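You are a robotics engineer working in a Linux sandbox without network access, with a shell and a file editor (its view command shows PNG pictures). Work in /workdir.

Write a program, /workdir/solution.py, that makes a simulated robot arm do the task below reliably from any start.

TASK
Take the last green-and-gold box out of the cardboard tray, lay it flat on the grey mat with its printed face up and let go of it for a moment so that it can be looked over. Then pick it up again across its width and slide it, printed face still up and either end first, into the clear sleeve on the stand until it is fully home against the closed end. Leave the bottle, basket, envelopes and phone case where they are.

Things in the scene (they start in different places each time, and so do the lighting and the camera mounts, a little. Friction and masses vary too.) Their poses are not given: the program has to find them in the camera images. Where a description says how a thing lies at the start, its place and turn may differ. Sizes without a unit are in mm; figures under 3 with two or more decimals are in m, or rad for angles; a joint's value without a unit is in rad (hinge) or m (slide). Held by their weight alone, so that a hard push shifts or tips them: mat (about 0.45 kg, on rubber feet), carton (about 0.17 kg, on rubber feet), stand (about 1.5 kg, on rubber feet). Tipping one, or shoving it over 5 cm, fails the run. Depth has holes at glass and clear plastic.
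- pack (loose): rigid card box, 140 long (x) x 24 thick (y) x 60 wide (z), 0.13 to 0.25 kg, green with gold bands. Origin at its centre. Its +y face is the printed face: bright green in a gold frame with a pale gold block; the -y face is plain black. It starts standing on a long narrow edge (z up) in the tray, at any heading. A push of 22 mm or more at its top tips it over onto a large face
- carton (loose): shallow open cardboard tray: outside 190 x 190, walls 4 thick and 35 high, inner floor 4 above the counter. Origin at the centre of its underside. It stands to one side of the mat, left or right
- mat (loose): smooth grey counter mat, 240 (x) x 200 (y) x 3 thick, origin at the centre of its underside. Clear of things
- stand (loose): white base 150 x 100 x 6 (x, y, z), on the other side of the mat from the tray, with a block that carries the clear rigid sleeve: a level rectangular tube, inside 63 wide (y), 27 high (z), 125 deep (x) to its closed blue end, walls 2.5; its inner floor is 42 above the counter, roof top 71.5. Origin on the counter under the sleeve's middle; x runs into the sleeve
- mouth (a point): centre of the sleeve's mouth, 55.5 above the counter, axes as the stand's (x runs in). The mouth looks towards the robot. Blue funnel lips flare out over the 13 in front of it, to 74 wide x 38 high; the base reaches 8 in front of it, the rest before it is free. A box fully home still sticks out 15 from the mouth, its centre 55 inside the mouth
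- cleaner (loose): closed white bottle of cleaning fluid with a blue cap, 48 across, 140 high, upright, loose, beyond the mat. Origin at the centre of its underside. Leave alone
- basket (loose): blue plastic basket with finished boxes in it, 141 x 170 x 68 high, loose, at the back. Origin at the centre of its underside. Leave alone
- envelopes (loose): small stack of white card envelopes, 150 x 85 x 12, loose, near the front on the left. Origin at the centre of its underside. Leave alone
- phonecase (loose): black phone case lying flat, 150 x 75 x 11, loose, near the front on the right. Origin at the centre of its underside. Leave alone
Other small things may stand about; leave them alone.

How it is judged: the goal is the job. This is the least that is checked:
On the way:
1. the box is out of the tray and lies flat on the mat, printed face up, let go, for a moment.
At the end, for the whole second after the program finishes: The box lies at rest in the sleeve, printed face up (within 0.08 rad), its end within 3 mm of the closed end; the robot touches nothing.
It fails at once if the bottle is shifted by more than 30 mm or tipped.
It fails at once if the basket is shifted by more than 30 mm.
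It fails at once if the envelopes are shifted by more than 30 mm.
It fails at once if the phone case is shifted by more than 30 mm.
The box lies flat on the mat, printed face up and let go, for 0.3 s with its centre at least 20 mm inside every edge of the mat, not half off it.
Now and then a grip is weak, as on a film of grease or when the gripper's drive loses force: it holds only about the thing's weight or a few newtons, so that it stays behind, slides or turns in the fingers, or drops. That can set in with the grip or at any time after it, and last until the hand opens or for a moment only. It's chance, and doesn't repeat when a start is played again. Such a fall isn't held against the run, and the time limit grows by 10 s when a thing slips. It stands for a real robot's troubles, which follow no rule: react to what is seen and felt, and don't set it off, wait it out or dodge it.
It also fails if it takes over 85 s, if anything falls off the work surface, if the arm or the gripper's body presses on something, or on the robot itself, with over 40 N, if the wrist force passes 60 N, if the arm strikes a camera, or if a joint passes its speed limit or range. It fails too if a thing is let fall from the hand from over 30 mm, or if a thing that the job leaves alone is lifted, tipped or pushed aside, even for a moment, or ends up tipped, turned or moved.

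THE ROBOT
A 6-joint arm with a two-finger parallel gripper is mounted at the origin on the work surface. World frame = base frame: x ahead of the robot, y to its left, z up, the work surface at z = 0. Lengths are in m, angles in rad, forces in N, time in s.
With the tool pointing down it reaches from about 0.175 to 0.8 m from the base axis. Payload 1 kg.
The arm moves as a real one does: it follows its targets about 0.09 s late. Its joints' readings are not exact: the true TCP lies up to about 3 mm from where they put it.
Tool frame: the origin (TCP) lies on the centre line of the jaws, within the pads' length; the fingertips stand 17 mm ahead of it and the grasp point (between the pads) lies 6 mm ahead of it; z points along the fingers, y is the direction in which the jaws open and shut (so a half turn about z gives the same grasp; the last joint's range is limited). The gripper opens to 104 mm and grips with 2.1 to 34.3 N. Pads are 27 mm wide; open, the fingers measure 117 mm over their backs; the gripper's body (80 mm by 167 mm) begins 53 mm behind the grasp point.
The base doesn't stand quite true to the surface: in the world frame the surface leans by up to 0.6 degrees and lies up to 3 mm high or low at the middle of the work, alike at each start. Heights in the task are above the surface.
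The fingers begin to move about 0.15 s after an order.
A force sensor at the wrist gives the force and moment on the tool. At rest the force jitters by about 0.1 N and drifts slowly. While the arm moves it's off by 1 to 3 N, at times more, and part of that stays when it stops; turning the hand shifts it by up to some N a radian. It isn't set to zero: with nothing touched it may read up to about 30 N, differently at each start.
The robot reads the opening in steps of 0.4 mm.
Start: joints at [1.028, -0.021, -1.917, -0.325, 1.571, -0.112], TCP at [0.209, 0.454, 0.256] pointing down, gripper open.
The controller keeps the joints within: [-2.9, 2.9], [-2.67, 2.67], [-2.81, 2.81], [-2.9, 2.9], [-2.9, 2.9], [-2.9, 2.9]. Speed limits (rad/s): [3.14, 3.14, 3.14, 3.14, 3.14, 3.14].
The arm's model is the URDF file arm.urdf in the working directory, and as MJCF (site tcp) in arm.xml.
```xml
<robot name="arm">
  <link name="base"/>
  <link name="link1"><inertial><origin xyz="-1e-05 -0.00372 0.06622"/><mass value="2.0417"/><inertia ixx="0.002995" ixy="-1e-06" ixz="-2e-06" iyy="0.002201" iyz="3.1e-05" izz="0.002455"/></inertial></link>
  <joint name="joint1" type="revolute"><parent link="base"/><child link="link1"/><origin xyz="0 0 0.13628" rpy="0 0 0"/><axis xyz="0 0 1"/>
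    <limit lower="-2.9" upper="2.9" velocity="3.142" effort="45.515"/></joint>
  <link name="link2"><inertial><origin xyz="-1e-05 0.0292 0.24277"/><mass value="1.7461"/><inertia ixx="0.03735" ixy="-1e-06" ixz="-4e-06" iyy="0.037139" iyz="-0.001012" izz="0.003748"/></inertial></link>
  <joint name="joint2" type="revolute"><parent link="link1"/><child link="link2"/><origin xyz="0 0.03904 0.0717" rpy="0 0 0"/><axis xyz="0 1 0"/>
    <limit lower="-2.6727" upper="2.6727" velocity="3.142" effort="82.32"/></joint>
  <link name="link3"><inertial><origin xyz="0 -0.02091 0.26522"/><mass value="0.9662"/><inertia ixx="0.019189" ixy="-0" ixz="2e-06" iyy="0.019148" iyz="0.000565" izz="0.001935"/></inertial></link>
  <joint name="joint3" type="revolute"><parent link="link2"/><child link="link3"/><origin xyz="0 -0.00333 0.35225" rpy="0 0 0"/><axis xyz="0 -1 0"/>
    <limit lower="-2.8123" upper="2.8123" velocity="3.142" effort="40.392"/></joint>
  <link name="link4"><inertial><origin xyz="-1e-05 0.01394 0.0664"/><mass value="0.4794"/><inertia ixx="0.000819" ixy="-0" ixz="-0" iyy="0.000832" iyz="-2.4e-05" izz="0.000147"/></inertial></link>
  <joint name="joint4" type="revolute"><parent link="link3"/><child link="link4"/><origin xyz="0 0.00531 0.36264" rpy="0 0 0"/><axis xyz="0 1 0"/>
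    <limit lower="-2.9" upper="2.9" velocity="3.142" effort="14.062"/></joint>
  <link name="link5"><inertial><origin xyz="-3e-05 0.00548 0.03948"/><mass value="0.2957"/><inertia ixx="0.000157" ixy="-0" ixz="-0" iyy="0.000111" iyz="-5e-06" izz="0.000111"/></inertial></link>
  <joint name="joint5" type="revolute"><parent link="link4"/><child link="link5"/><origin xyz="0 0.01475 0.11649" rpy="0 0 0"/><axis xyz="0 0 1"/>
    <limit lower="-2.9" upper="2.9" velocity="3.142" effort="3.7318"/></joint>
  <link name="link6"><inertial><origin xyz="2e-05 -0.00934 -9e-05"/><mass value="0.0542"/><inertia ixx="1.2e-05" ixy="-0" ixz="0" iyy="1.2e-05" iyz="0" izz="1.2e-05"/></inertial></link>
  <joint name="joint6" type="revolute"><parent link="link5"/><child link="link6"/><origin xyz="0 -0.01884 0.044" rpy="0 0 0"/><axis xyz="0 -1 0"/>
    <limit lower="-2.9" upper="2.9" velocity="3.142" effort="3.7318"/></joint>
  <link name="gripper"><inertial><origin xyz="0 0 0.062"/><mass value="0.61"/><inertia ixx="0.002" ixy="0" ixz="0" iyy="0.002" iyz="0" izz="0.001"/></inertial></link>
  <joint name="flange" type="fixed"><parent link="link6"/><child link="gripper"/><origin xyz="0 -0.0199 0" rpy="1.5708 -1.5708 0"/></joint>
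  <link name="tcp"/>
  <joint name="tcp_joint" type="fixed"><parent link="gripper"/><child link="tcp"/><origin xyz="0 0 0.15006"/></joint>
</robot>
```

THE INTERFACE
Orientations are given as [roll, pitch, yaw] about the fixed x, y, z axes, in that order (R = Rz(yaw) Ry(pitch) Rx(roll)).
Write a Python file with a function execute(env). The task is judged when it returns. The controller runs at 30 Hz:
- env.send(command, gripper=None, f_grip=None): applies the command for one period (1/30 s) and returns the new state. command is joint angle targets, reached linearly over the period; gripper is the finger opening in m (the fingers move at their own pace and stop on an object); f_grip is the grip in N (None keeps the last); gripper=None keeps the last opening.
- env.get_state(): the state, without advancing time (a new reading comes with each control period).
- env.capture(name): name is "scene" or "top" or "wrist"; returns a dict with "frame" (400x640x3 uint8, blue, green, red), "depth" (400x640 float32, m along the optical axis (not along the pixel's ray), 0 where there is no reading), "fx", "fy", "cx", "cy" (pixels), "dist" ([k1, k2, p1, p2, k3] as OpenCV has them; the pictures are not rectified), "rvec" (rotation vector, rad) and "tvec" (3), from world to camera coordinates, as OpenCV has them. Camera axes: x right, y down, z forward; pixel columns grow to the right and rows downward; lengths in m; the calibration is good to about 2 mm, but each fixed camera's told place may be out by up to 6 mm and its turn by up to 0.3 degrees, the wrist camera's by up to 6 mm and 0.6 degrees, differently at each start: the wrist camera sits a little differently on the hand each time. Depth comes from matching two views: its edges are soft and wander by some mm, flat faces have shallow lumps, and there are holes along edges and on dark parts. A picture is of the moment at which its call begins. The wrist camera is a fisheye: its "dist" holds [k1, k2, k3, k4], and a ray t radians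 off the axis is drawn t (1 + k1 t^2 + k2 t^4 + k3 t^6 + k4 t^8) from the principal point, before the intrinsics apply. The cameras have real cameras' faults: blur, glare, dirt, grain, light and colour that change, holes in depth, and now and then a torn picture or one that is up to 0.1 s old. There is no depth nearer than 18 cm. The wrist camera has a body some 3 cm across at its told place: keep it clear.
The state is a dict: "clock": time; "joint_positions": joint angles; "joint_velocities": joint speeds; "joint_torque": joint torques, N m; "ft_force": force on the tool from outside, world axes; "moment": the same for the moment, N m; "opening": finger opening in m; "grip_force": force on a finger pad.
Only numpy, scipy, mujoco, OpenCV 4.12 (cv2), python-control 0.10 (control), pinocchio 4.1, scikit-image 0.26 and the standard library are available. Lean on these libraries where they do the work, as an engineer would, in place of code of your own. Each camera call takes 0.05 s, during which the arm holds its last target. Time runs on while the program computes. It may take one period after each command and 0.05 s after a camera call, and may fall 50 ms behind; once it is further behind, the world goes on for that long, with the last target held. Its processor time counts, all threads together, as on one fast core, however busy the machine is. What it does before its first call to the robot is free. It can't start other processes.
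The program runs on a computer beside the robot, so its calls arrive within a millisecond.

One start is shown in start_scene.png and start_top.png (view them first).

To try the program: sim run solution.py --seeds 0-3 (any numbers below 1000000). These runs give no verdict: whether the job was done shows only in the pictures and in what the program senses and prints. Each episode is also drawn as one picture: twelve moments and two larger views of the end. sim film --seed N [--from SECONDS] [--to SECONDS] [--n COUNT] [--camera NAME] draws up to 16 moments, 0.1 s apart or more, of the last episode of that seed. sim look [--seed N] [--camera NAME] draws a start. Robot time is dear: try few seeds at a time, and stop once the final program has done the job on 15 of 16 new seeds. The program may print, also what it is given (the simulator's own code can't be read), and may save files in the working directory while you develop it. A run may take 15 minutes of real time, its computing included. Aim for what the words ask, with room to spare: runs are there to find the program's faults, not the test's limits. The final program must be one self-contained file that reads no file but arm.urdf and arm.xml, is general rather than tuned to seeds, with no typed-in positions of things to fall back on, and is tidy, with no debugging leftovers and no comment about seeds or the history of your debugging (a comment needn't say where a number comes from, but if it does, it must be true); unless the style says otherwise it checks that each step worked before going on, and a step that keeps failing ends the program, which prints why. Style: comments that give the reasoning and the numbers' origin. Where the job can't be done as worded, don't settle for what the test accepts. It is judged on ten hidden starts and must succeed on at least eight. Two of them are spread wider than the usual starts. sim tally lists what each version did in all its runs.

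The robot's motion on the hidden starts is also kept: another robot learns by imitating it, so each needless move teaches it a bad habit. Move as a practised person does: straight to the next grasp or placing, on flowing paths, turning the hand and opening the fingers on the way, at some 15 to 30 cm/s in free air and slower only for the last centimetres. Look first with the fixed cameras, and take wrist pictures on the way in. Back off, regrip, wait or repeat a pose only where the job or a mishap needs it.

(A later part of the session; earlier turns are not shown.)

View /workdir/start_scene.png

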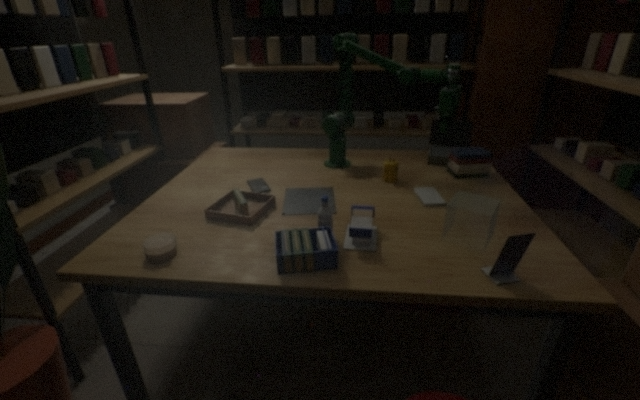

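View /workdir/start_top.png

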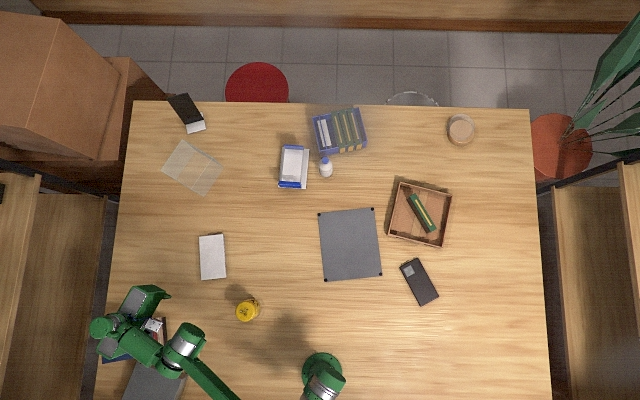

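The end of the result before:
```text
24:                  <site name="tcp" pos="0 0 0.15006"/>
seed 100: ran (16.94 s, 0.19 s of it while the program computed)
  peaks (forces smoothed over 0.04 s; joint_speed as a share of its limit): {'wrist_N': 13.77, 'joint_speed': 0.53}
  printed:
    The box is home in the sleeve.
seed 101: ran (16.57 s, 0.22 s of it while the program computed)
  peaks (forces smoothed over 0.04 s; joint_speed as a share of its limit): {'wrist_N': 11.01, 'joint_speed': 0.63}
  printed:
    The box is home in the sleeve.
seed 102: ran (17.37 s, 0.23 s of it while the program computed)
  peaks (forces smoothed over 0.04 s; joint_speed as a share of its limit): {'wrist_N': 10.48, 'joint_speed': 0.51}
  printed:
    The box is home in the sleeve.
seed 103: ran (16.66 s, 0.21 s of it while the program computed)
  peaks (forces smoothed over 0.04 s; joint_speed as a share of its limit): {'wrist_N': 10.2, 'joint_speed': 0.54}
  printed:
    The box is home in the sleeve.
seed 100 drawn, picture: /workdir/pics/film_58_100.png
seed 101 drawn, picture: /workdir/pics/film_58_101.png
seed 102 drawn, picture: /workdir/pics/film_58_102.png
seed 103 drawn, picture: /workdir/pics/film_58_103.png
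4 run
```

```bash
cd /workdir; sim run solution.py --seeds 104-107; cat > dev/ends.py <<'E'
import sys,glob,cv2,numpy as np
rows=[]
for s in sys.argv[1:]:
    f=max(glob.glob(f'pics/film_*_{s}.png'),key=lambda p:int(p.split('_')[1]));im=cv2.imread(f)
    a=np.vstack([np.hstack([im[0:225,0:300],im[450:675,900:1200]]),np.hstack([im[225:450,0:300],im[225:450,300:600]])])
    r=np.hstack([a,im[675:1125]]);cv2.putText(r,s,(610,60),0,1.2,(0,0,255),3);rows.append(r)
cv2.imwrite('pics/ends.png',np.vstack(rows))
E
python3 dev/ends.py 100 101 102 103
```

View /workdir/pics/ends.png

```text
seed 104: ran (17.78 s, 0.2 s of it while the program computed)
  peaks (forces smoothed over 0.04 s; joint_speed as a share of its limit): {'wrist_N': 11.92, 'joint_speed': 0.49}
  printed:
    The box is home in the sleeve.
seed 105: ran (16.71 s, 0.19 s of it while the program computed)
  peaks (forces smoothed over 0.04 s; joint_speed as a share of its limit): {'wrist_N': 12.47, 'joint_speed': 0.55}
  printed:
    The box is home in the sleeve.
seed 106: ran (16.51 s, 0.19 s of it while the program computed)
  peaks (forces smoothed over 0.04 s; joint_speed as a share of its limit): {'wrist_N': 8.57, 'joint_speed': 0.53}
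  printed:
    The box is home in the sleeve.
seed 107: ran (19.92 s, 0.2 s of it while the program computed)
  peaks (forces smoothed over 0.04 s; joint_speed as a share of its limit): {'wrist_N': 8.65, 'joint_speed': 0.68}
  printed:
    5.3 s: the box slipped out of the fingers
    The box is home in the sleeve.
seed 104 drawn, picture: /workdir/pics/film_62_104.png
seed 105 drawn, picture: /workdir/pics/film_62_105.png
seed 106 drawn, picture: /workdir/pics/film_62_106.png
seed 107 drawn, picture: /workdir/pics/film_62_107.png
4 run
```

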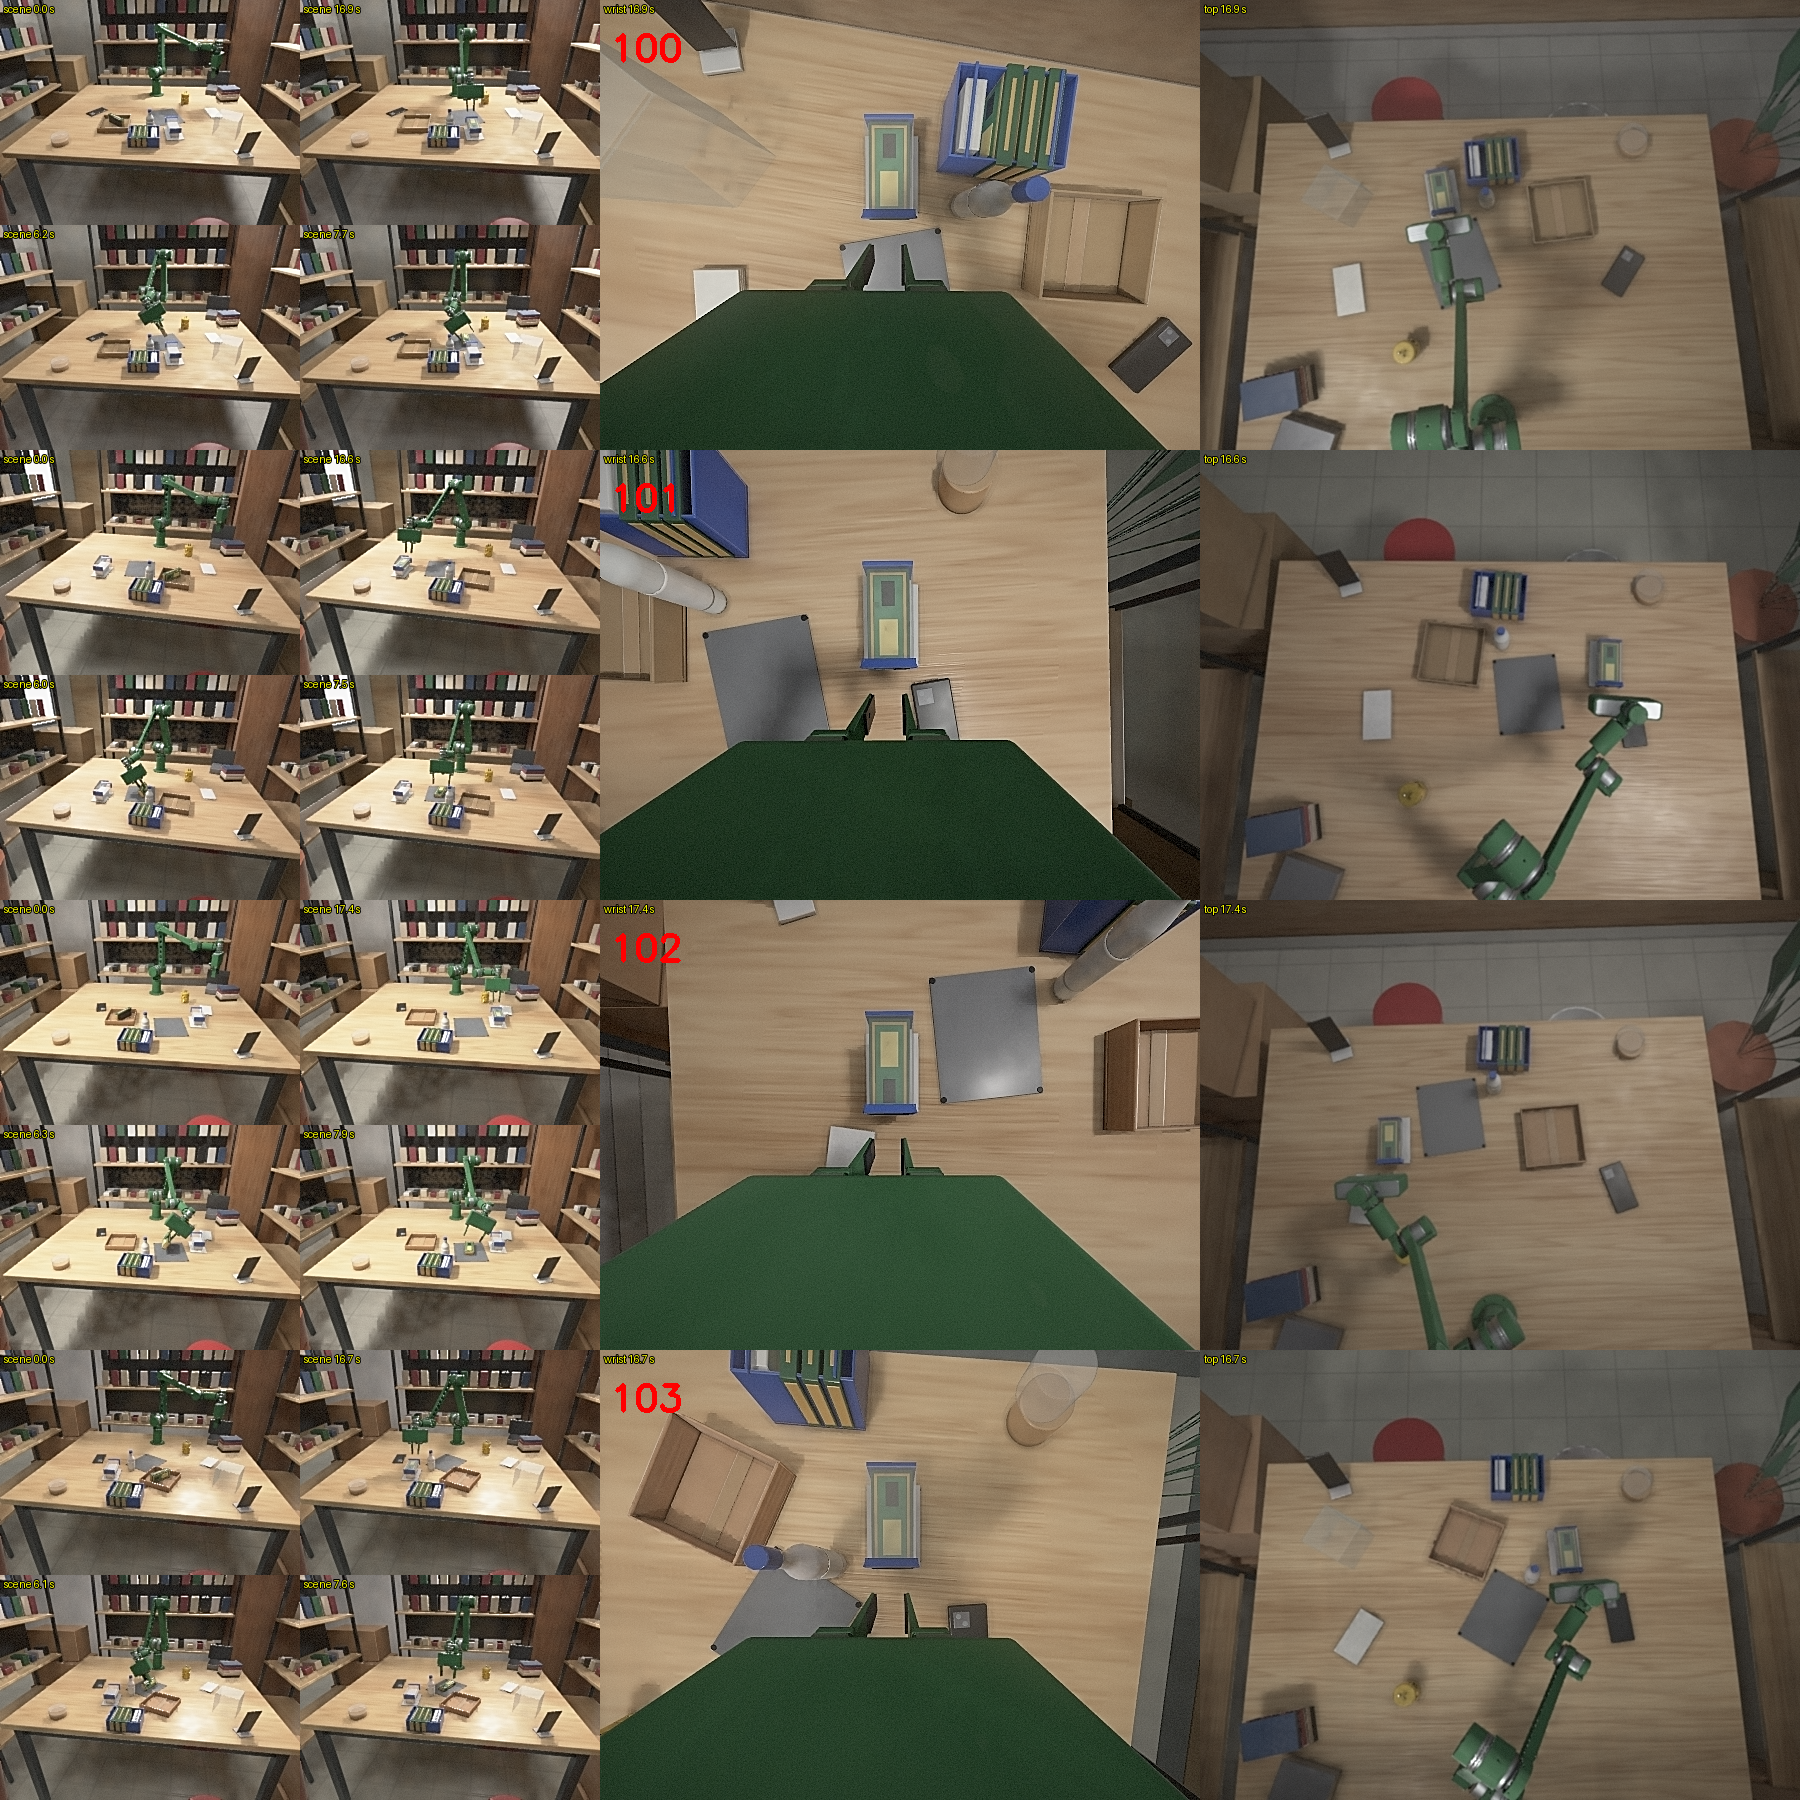

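```bash
cd /workdir; sim run solution.py --seeds 108-111 | grep -v drawn; python3 dev/ends.py 104 105 106 107; cp pics/ends.png pics/ends1.png;  python3 dev/ends.py 108 109 110 111
```

View /workdir/pics/ends1.png

View /workdir/pics/ends.png

```text
seed 108: ran (17.21 s, 0.19 s of it while the program computed)
  peaks (forces smoothed over 0.04 s; joint_speed as a share of its limit): {'wrist_N': 9.2, 'joint_speed': 0.63}
  printed:
    The box is home in the sleeve.
seed 109: ran (15.97 s, 0.19 s of it while the program computed)
  peaks (forces smoothed over 0.04 s; joint_speed as a share of its limit): {'wrist_N': 12.89, 'joint_speed': 0.59}
  printed:
    The box is home in the sleeve.
seed 110: ran (16.41 s, 0.19 s of it while the program computed)
  peaks (forces smoothed over 0.04 s; joint_speed as a share of its limit): {'wrist_N': 11.27, 'joint_speed': 0.48}
  printed:
    The box is home in the sleeve.
seed 111: ran (17.24 s, 0.19 s of it while the program computed)
  peaks (forces smoothed over 0.04 s; joint_speed as a share of its limit): {'wrist_N': 9.78, 'joint_speed': 0.61}
  printed:
    The box is home in the sleeve.
4 run
```

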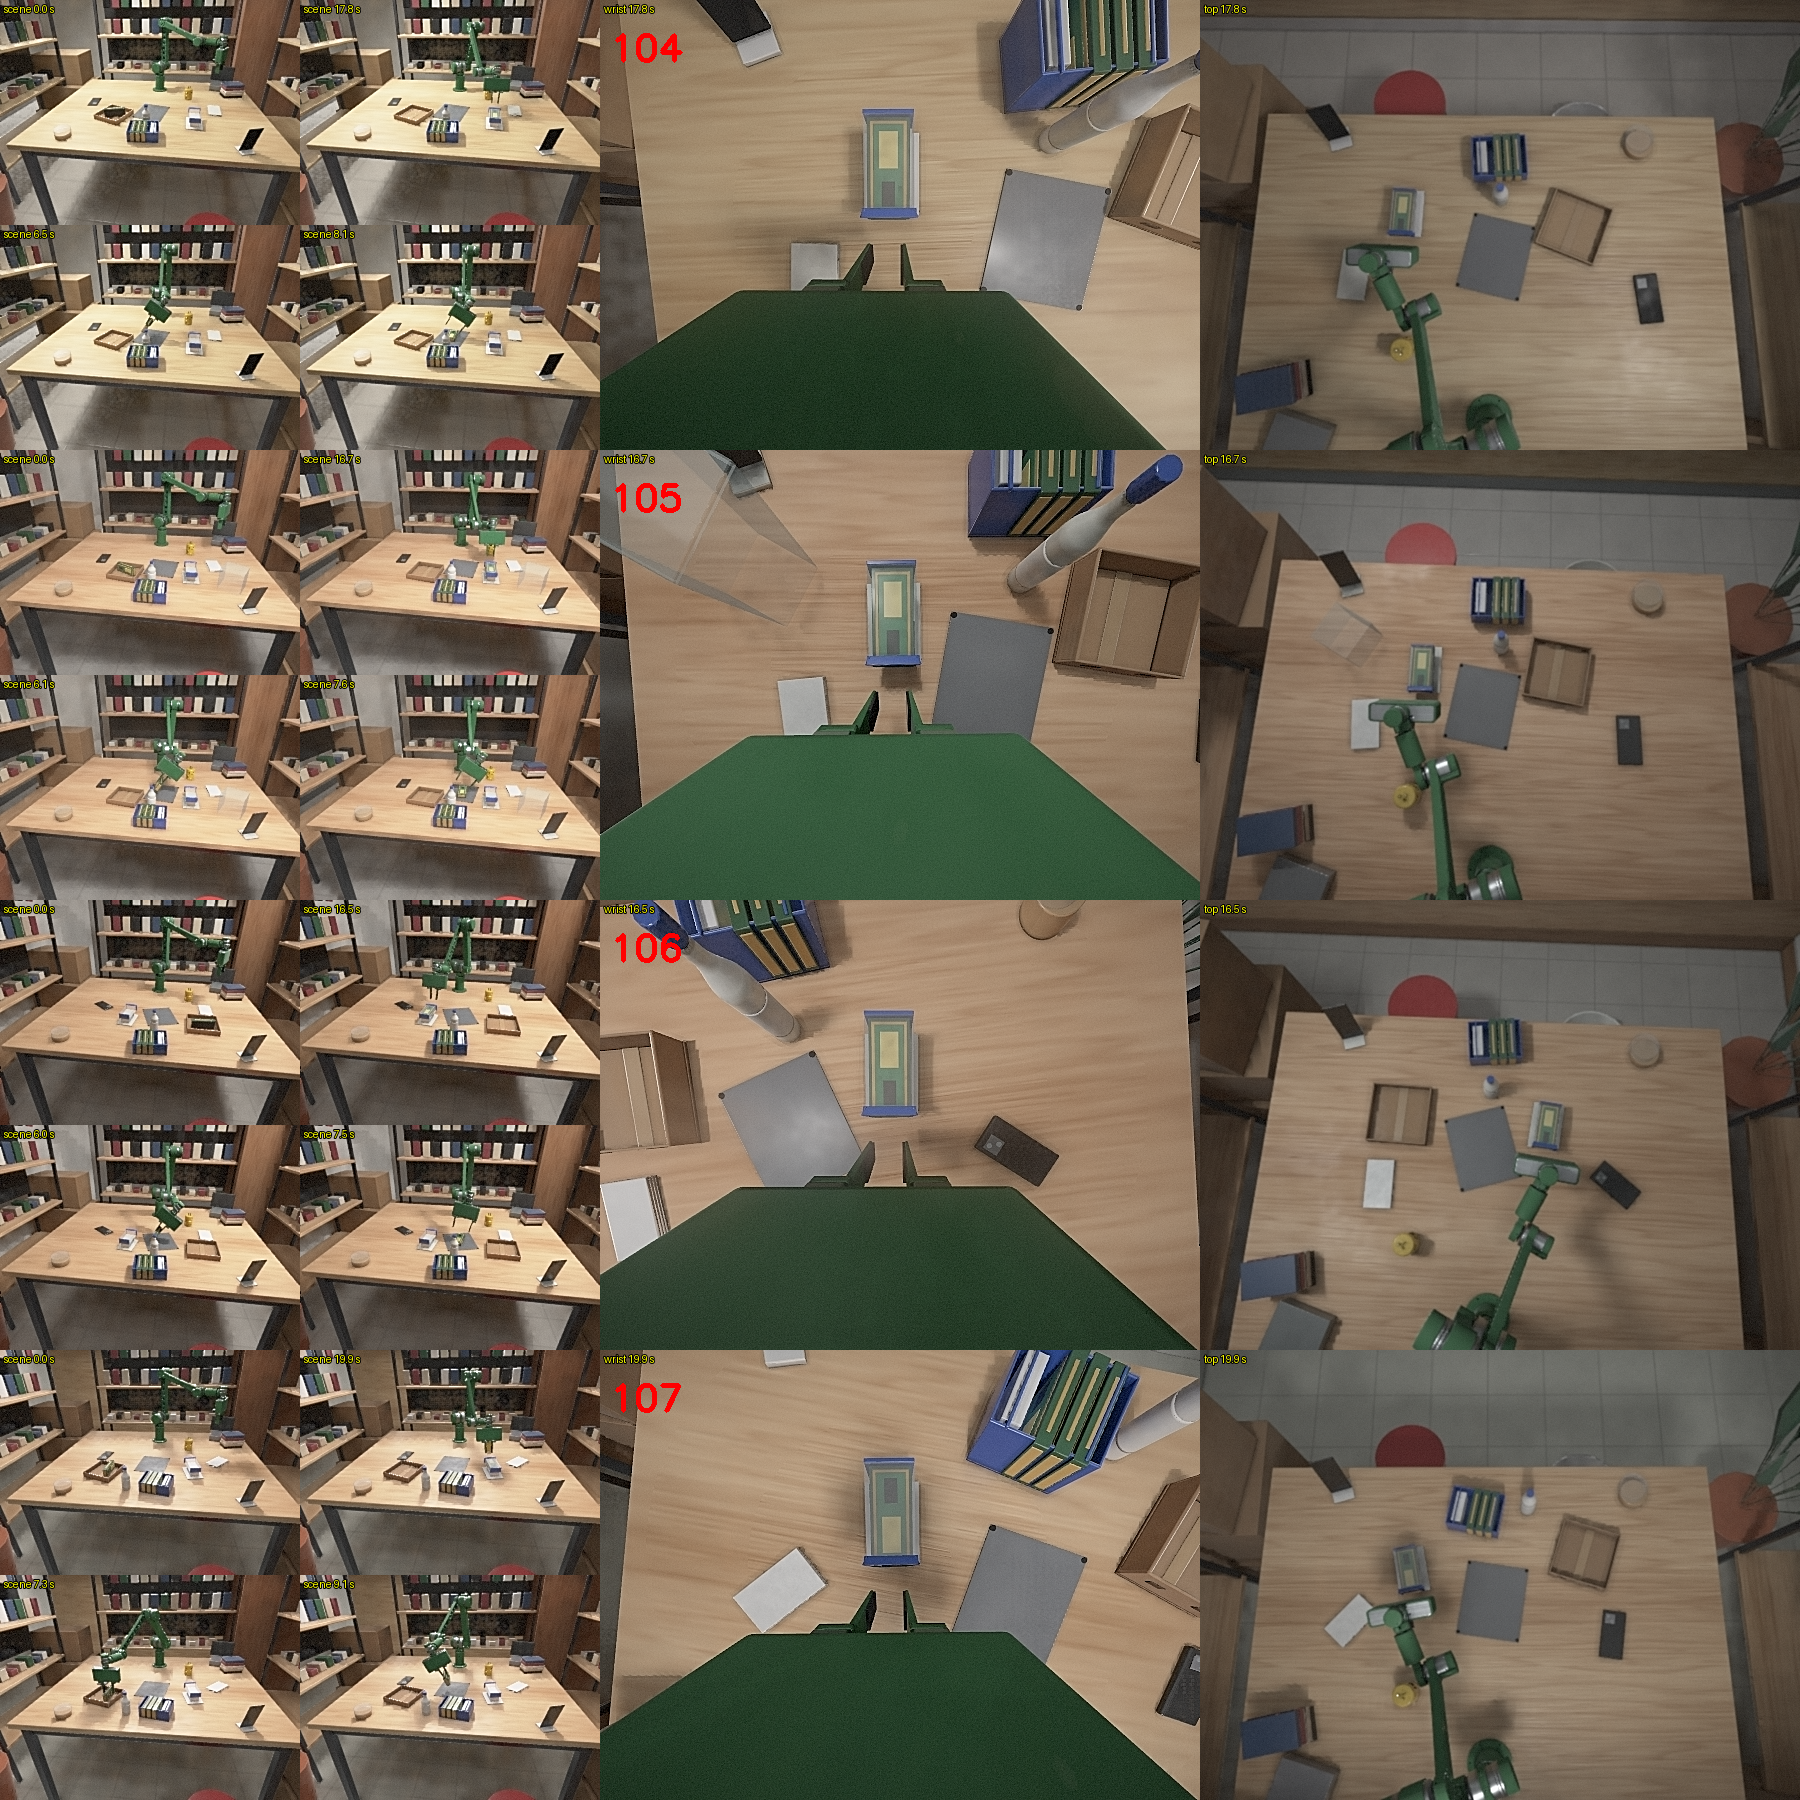

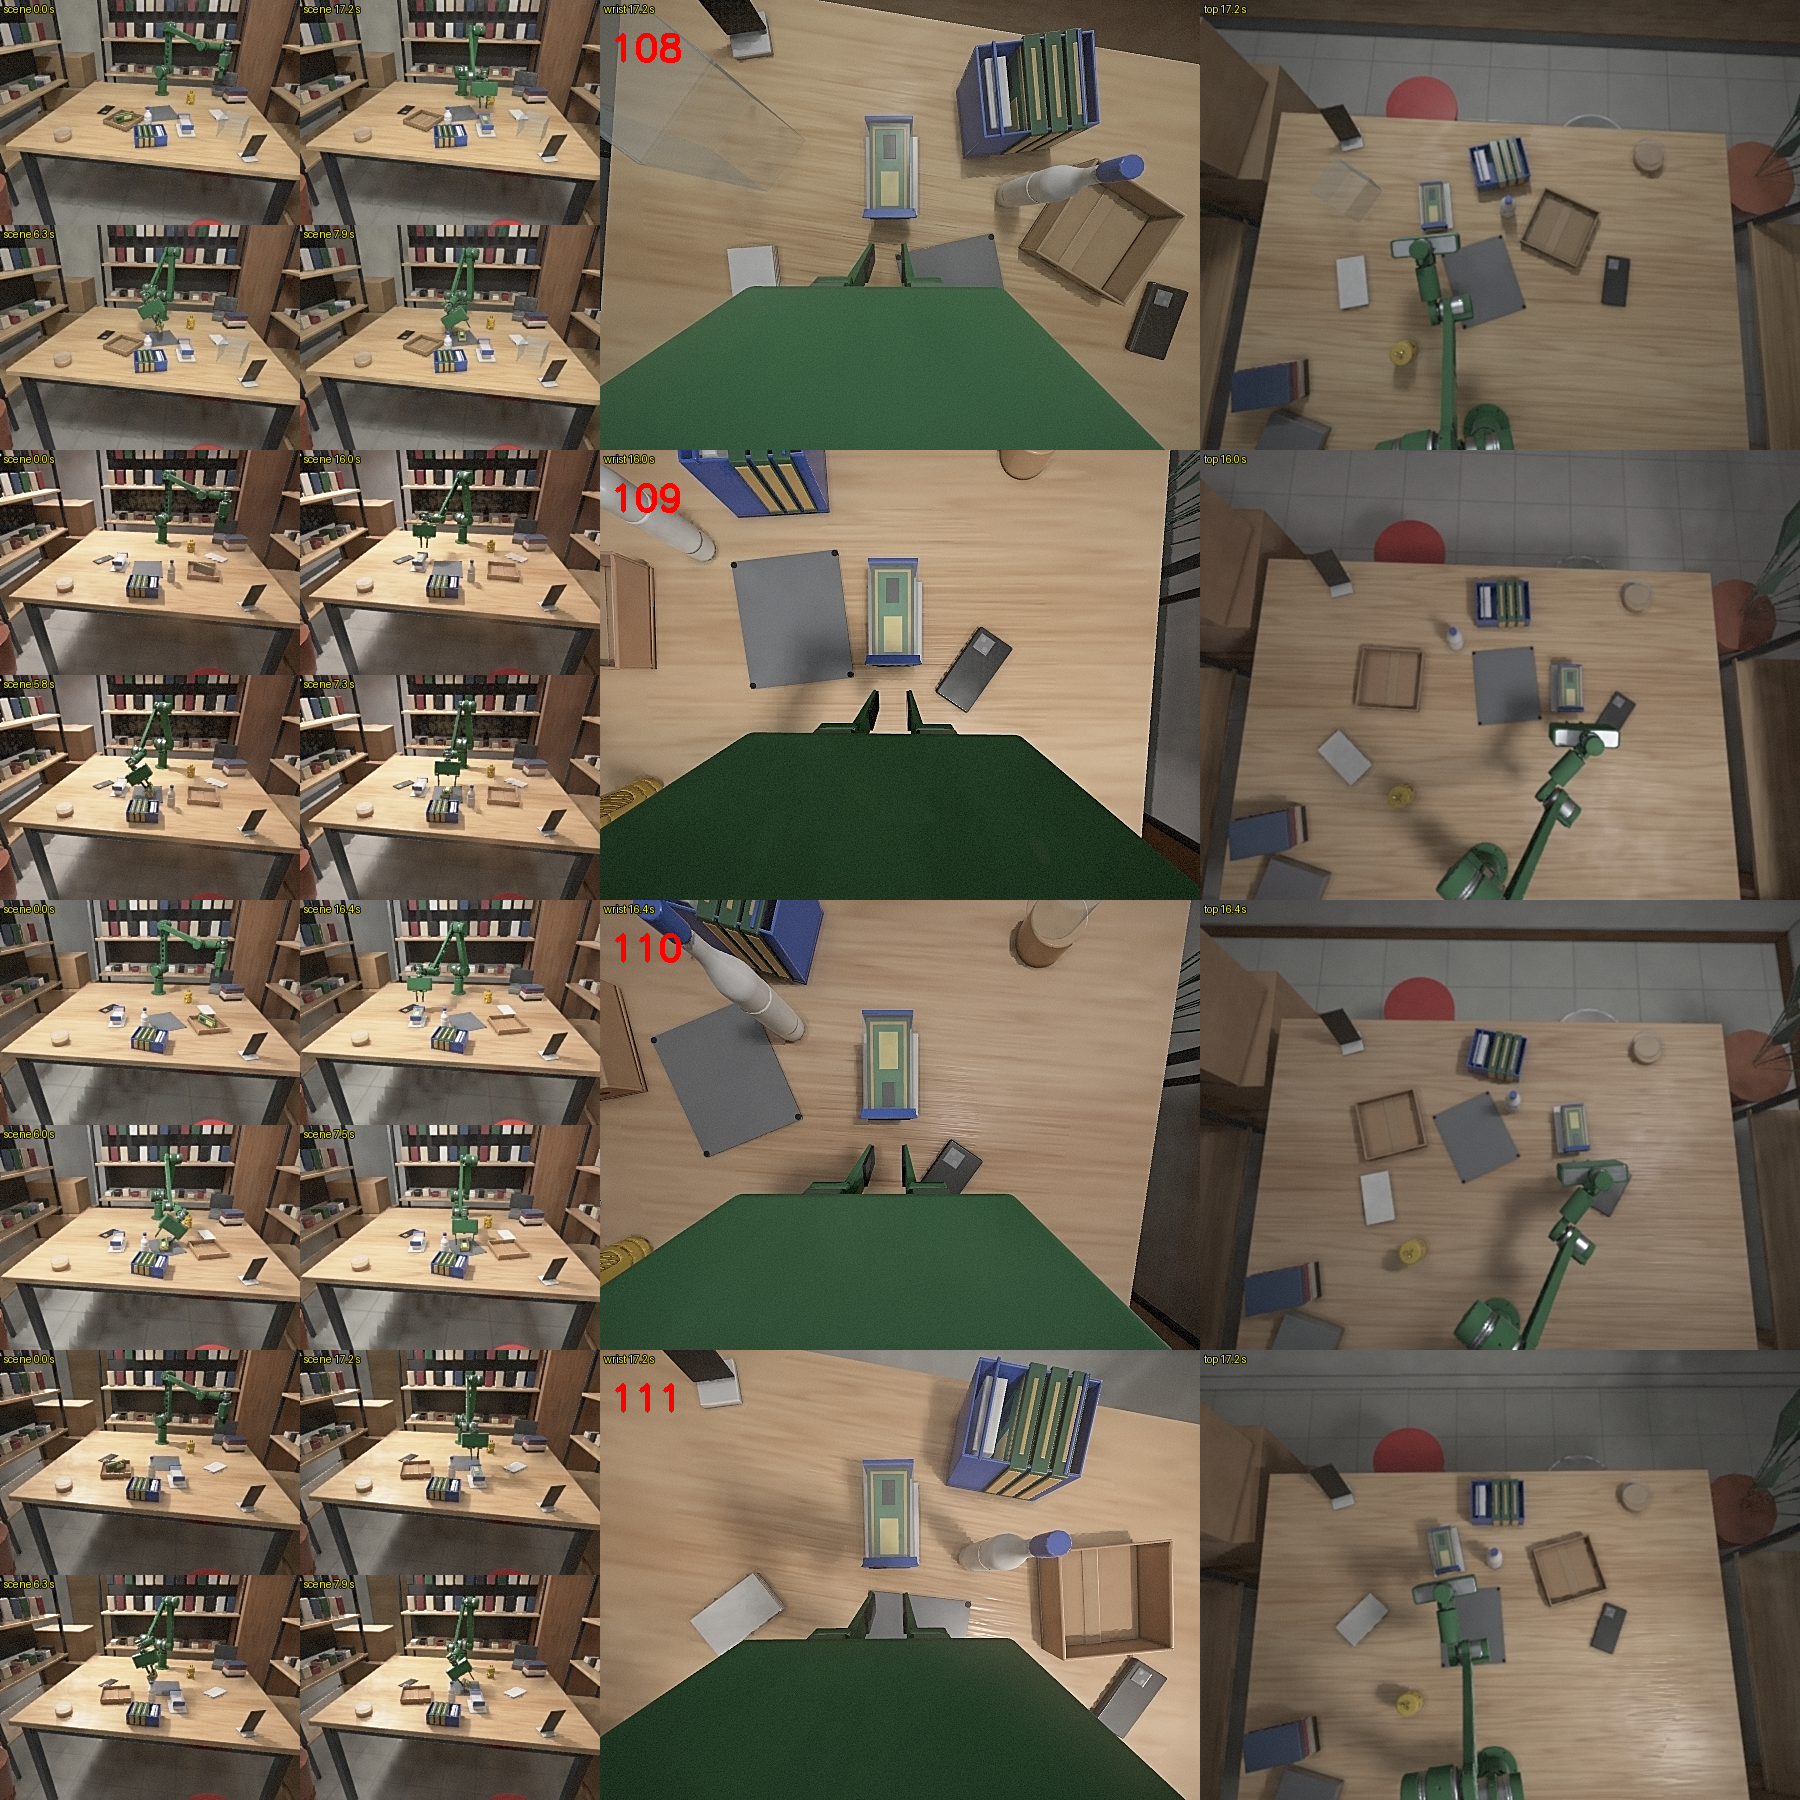

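```bash
cd /workdir; sim run solution.py --seeds 112-115 | grep -v drawn; python3 dev/ends.py 112 113 114 115; sim tally | tail -40
```

View /workdir/pics/ends.png

```text
seed 112: ran (17.16 s, 0.17 s of it while the program computed)
  peaks (forces smoothed over 0.04 s; joint_speed as a share of its limit): {'wrist_N': 7.62, 'joint_speed': 0.51}
  printed:
    The box is home in the sleeve.
seed 113: ran (17.42 s, 0.19 s of it while the program computed)
  peaks (forces smoothed over 0.04 s; joint_speed as a share of its limit): {'wrist_N': 12.41, 'joint_speed': 0.46}
  printed:
    The box is home in the sleeve.
seed 114: ran (16.88 s, 0.18 s of it while the program computed)
  peaks (forces smoothed over 0.04 s; joint_speed as a share of its limit): {'wrist_N': 10.94, 'joint_speed': 0.51}
  printed:
    The box is home in the sleeve.
seed 115: ran (15.7 s, 0.18 s of it while the program computed)
  peaks (forces smoothed over 0.04 s; joint_speed as a share of its limit): {'wrist_N': 5.4, 'joint_speed': 0.61}
  printed:
    The box is home in the sleeve.
4 run
version 1, dev/probe.py: 8 runs, on seeds 0-7; peak wrist force 0 N, highest fall 0 mm, largest shift of a thing to be left alone 0 mm
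version 2, dev/gather.py: 2 runs, on seeds 1-2; peak wrist force 15 N, highest fall 16 mm, largest shift of a thing to be left alone 3 mm
version 3, dev/run.py: 2 runs, on seeds 0-1; peak wrist force 12 N, highest fall 2 mm, largest shift of a thing to be left alone 0 mm
version 4, dev/run.py: 6 runs, on seeds 3-8; peak wrist force 14 N, highest fall 2 mm, largest shift of a thing to be left alone 0 mm
version 5, dev/run.py: 6 runs, on seeds 9-14; peak wrist force 14 N, highest fall 2 mm, largest shift of a thing to be left alone 0 mm
version 6, dev/short.py: 1 runs, on seeds 13; peak wrist force 1 N, highest fall 0 mm, largest shift of a thing to be left alone 0 mm
version 7, dev/run.py: 2 runs, on seeds 9-10; peak wrist force 13 N, highest fall 1 mm, largest shift of a thing to be left alone 0 mm
version 8, dev/run.py: 6 runs, on seeds 13,15-19; peak wrist force 12 N, highest fall 2 mm, largest shift of a thing to be left alone 0 mm
version 9, dev/flip.py: 3 runs, on seeds 0,5,17; peak wrist force 16 N, highest fall 2 mm, largest shift of a thing to be left alone 0 mm
version 10, dev/drop.py: 18 runs, on seeds 1,20-30; peak wrist force 18 N, highest fall 57 mm, largest shift of a thing to be left alone 1 mm
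version 11, solution.py as it stands: 16 runs, on seeds 100-115; peak wrist force 14 N, highest fall 2 mm, largest shift of a thing to be left alone 0 mm
```

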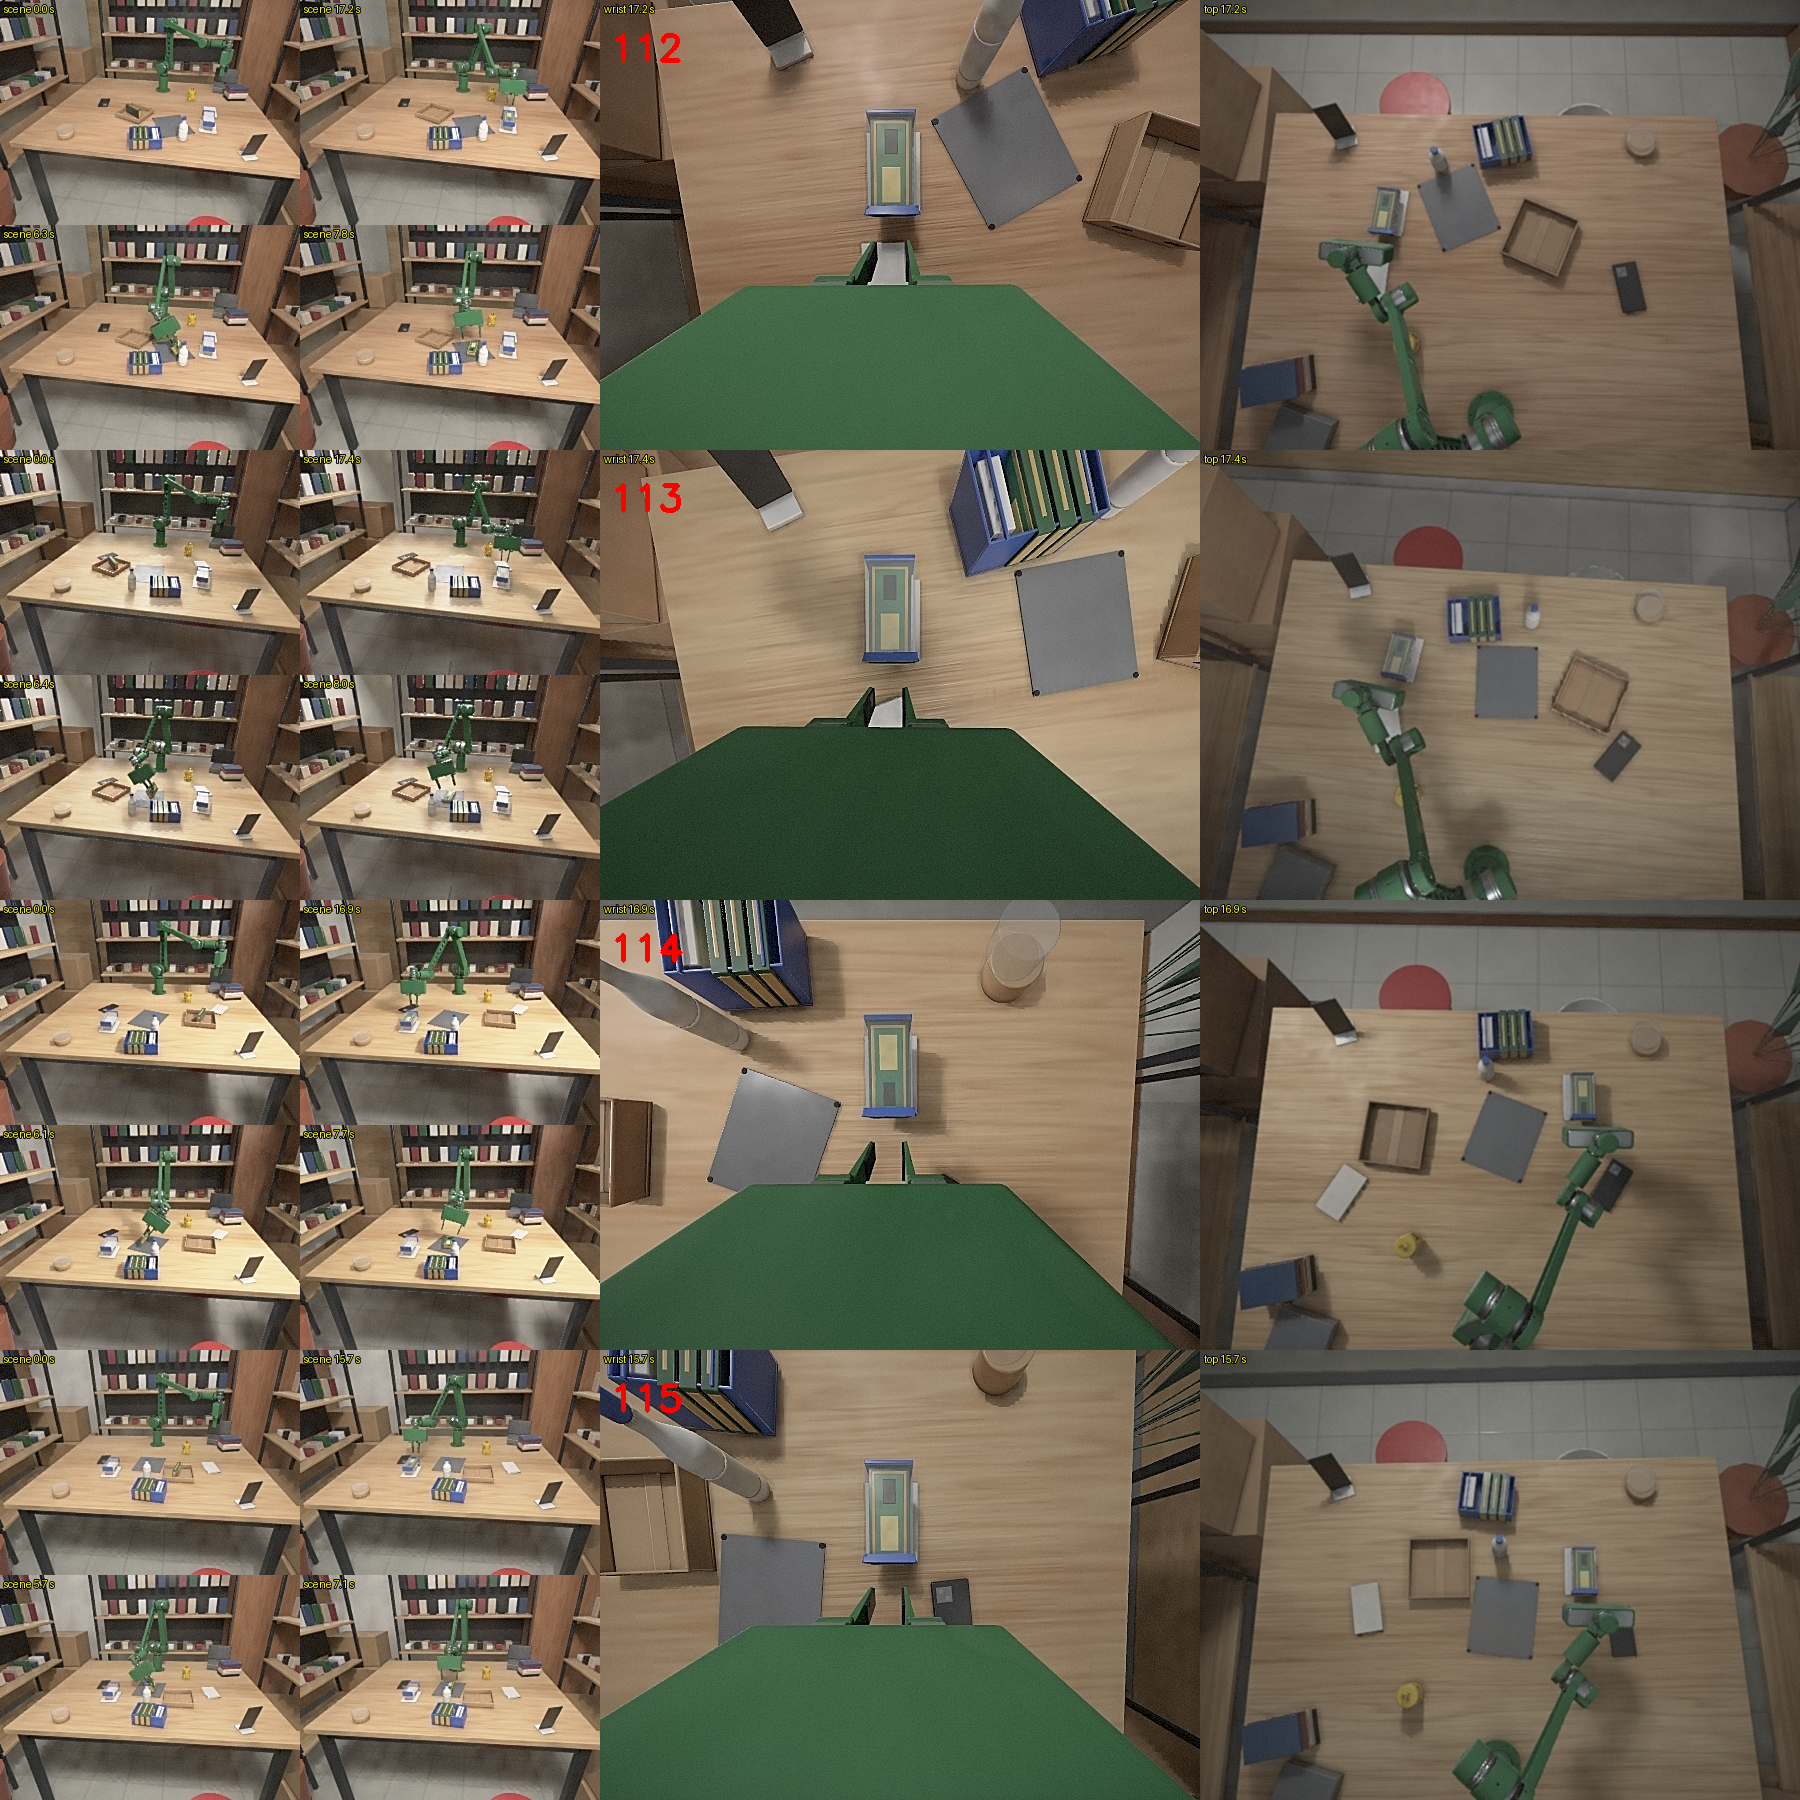

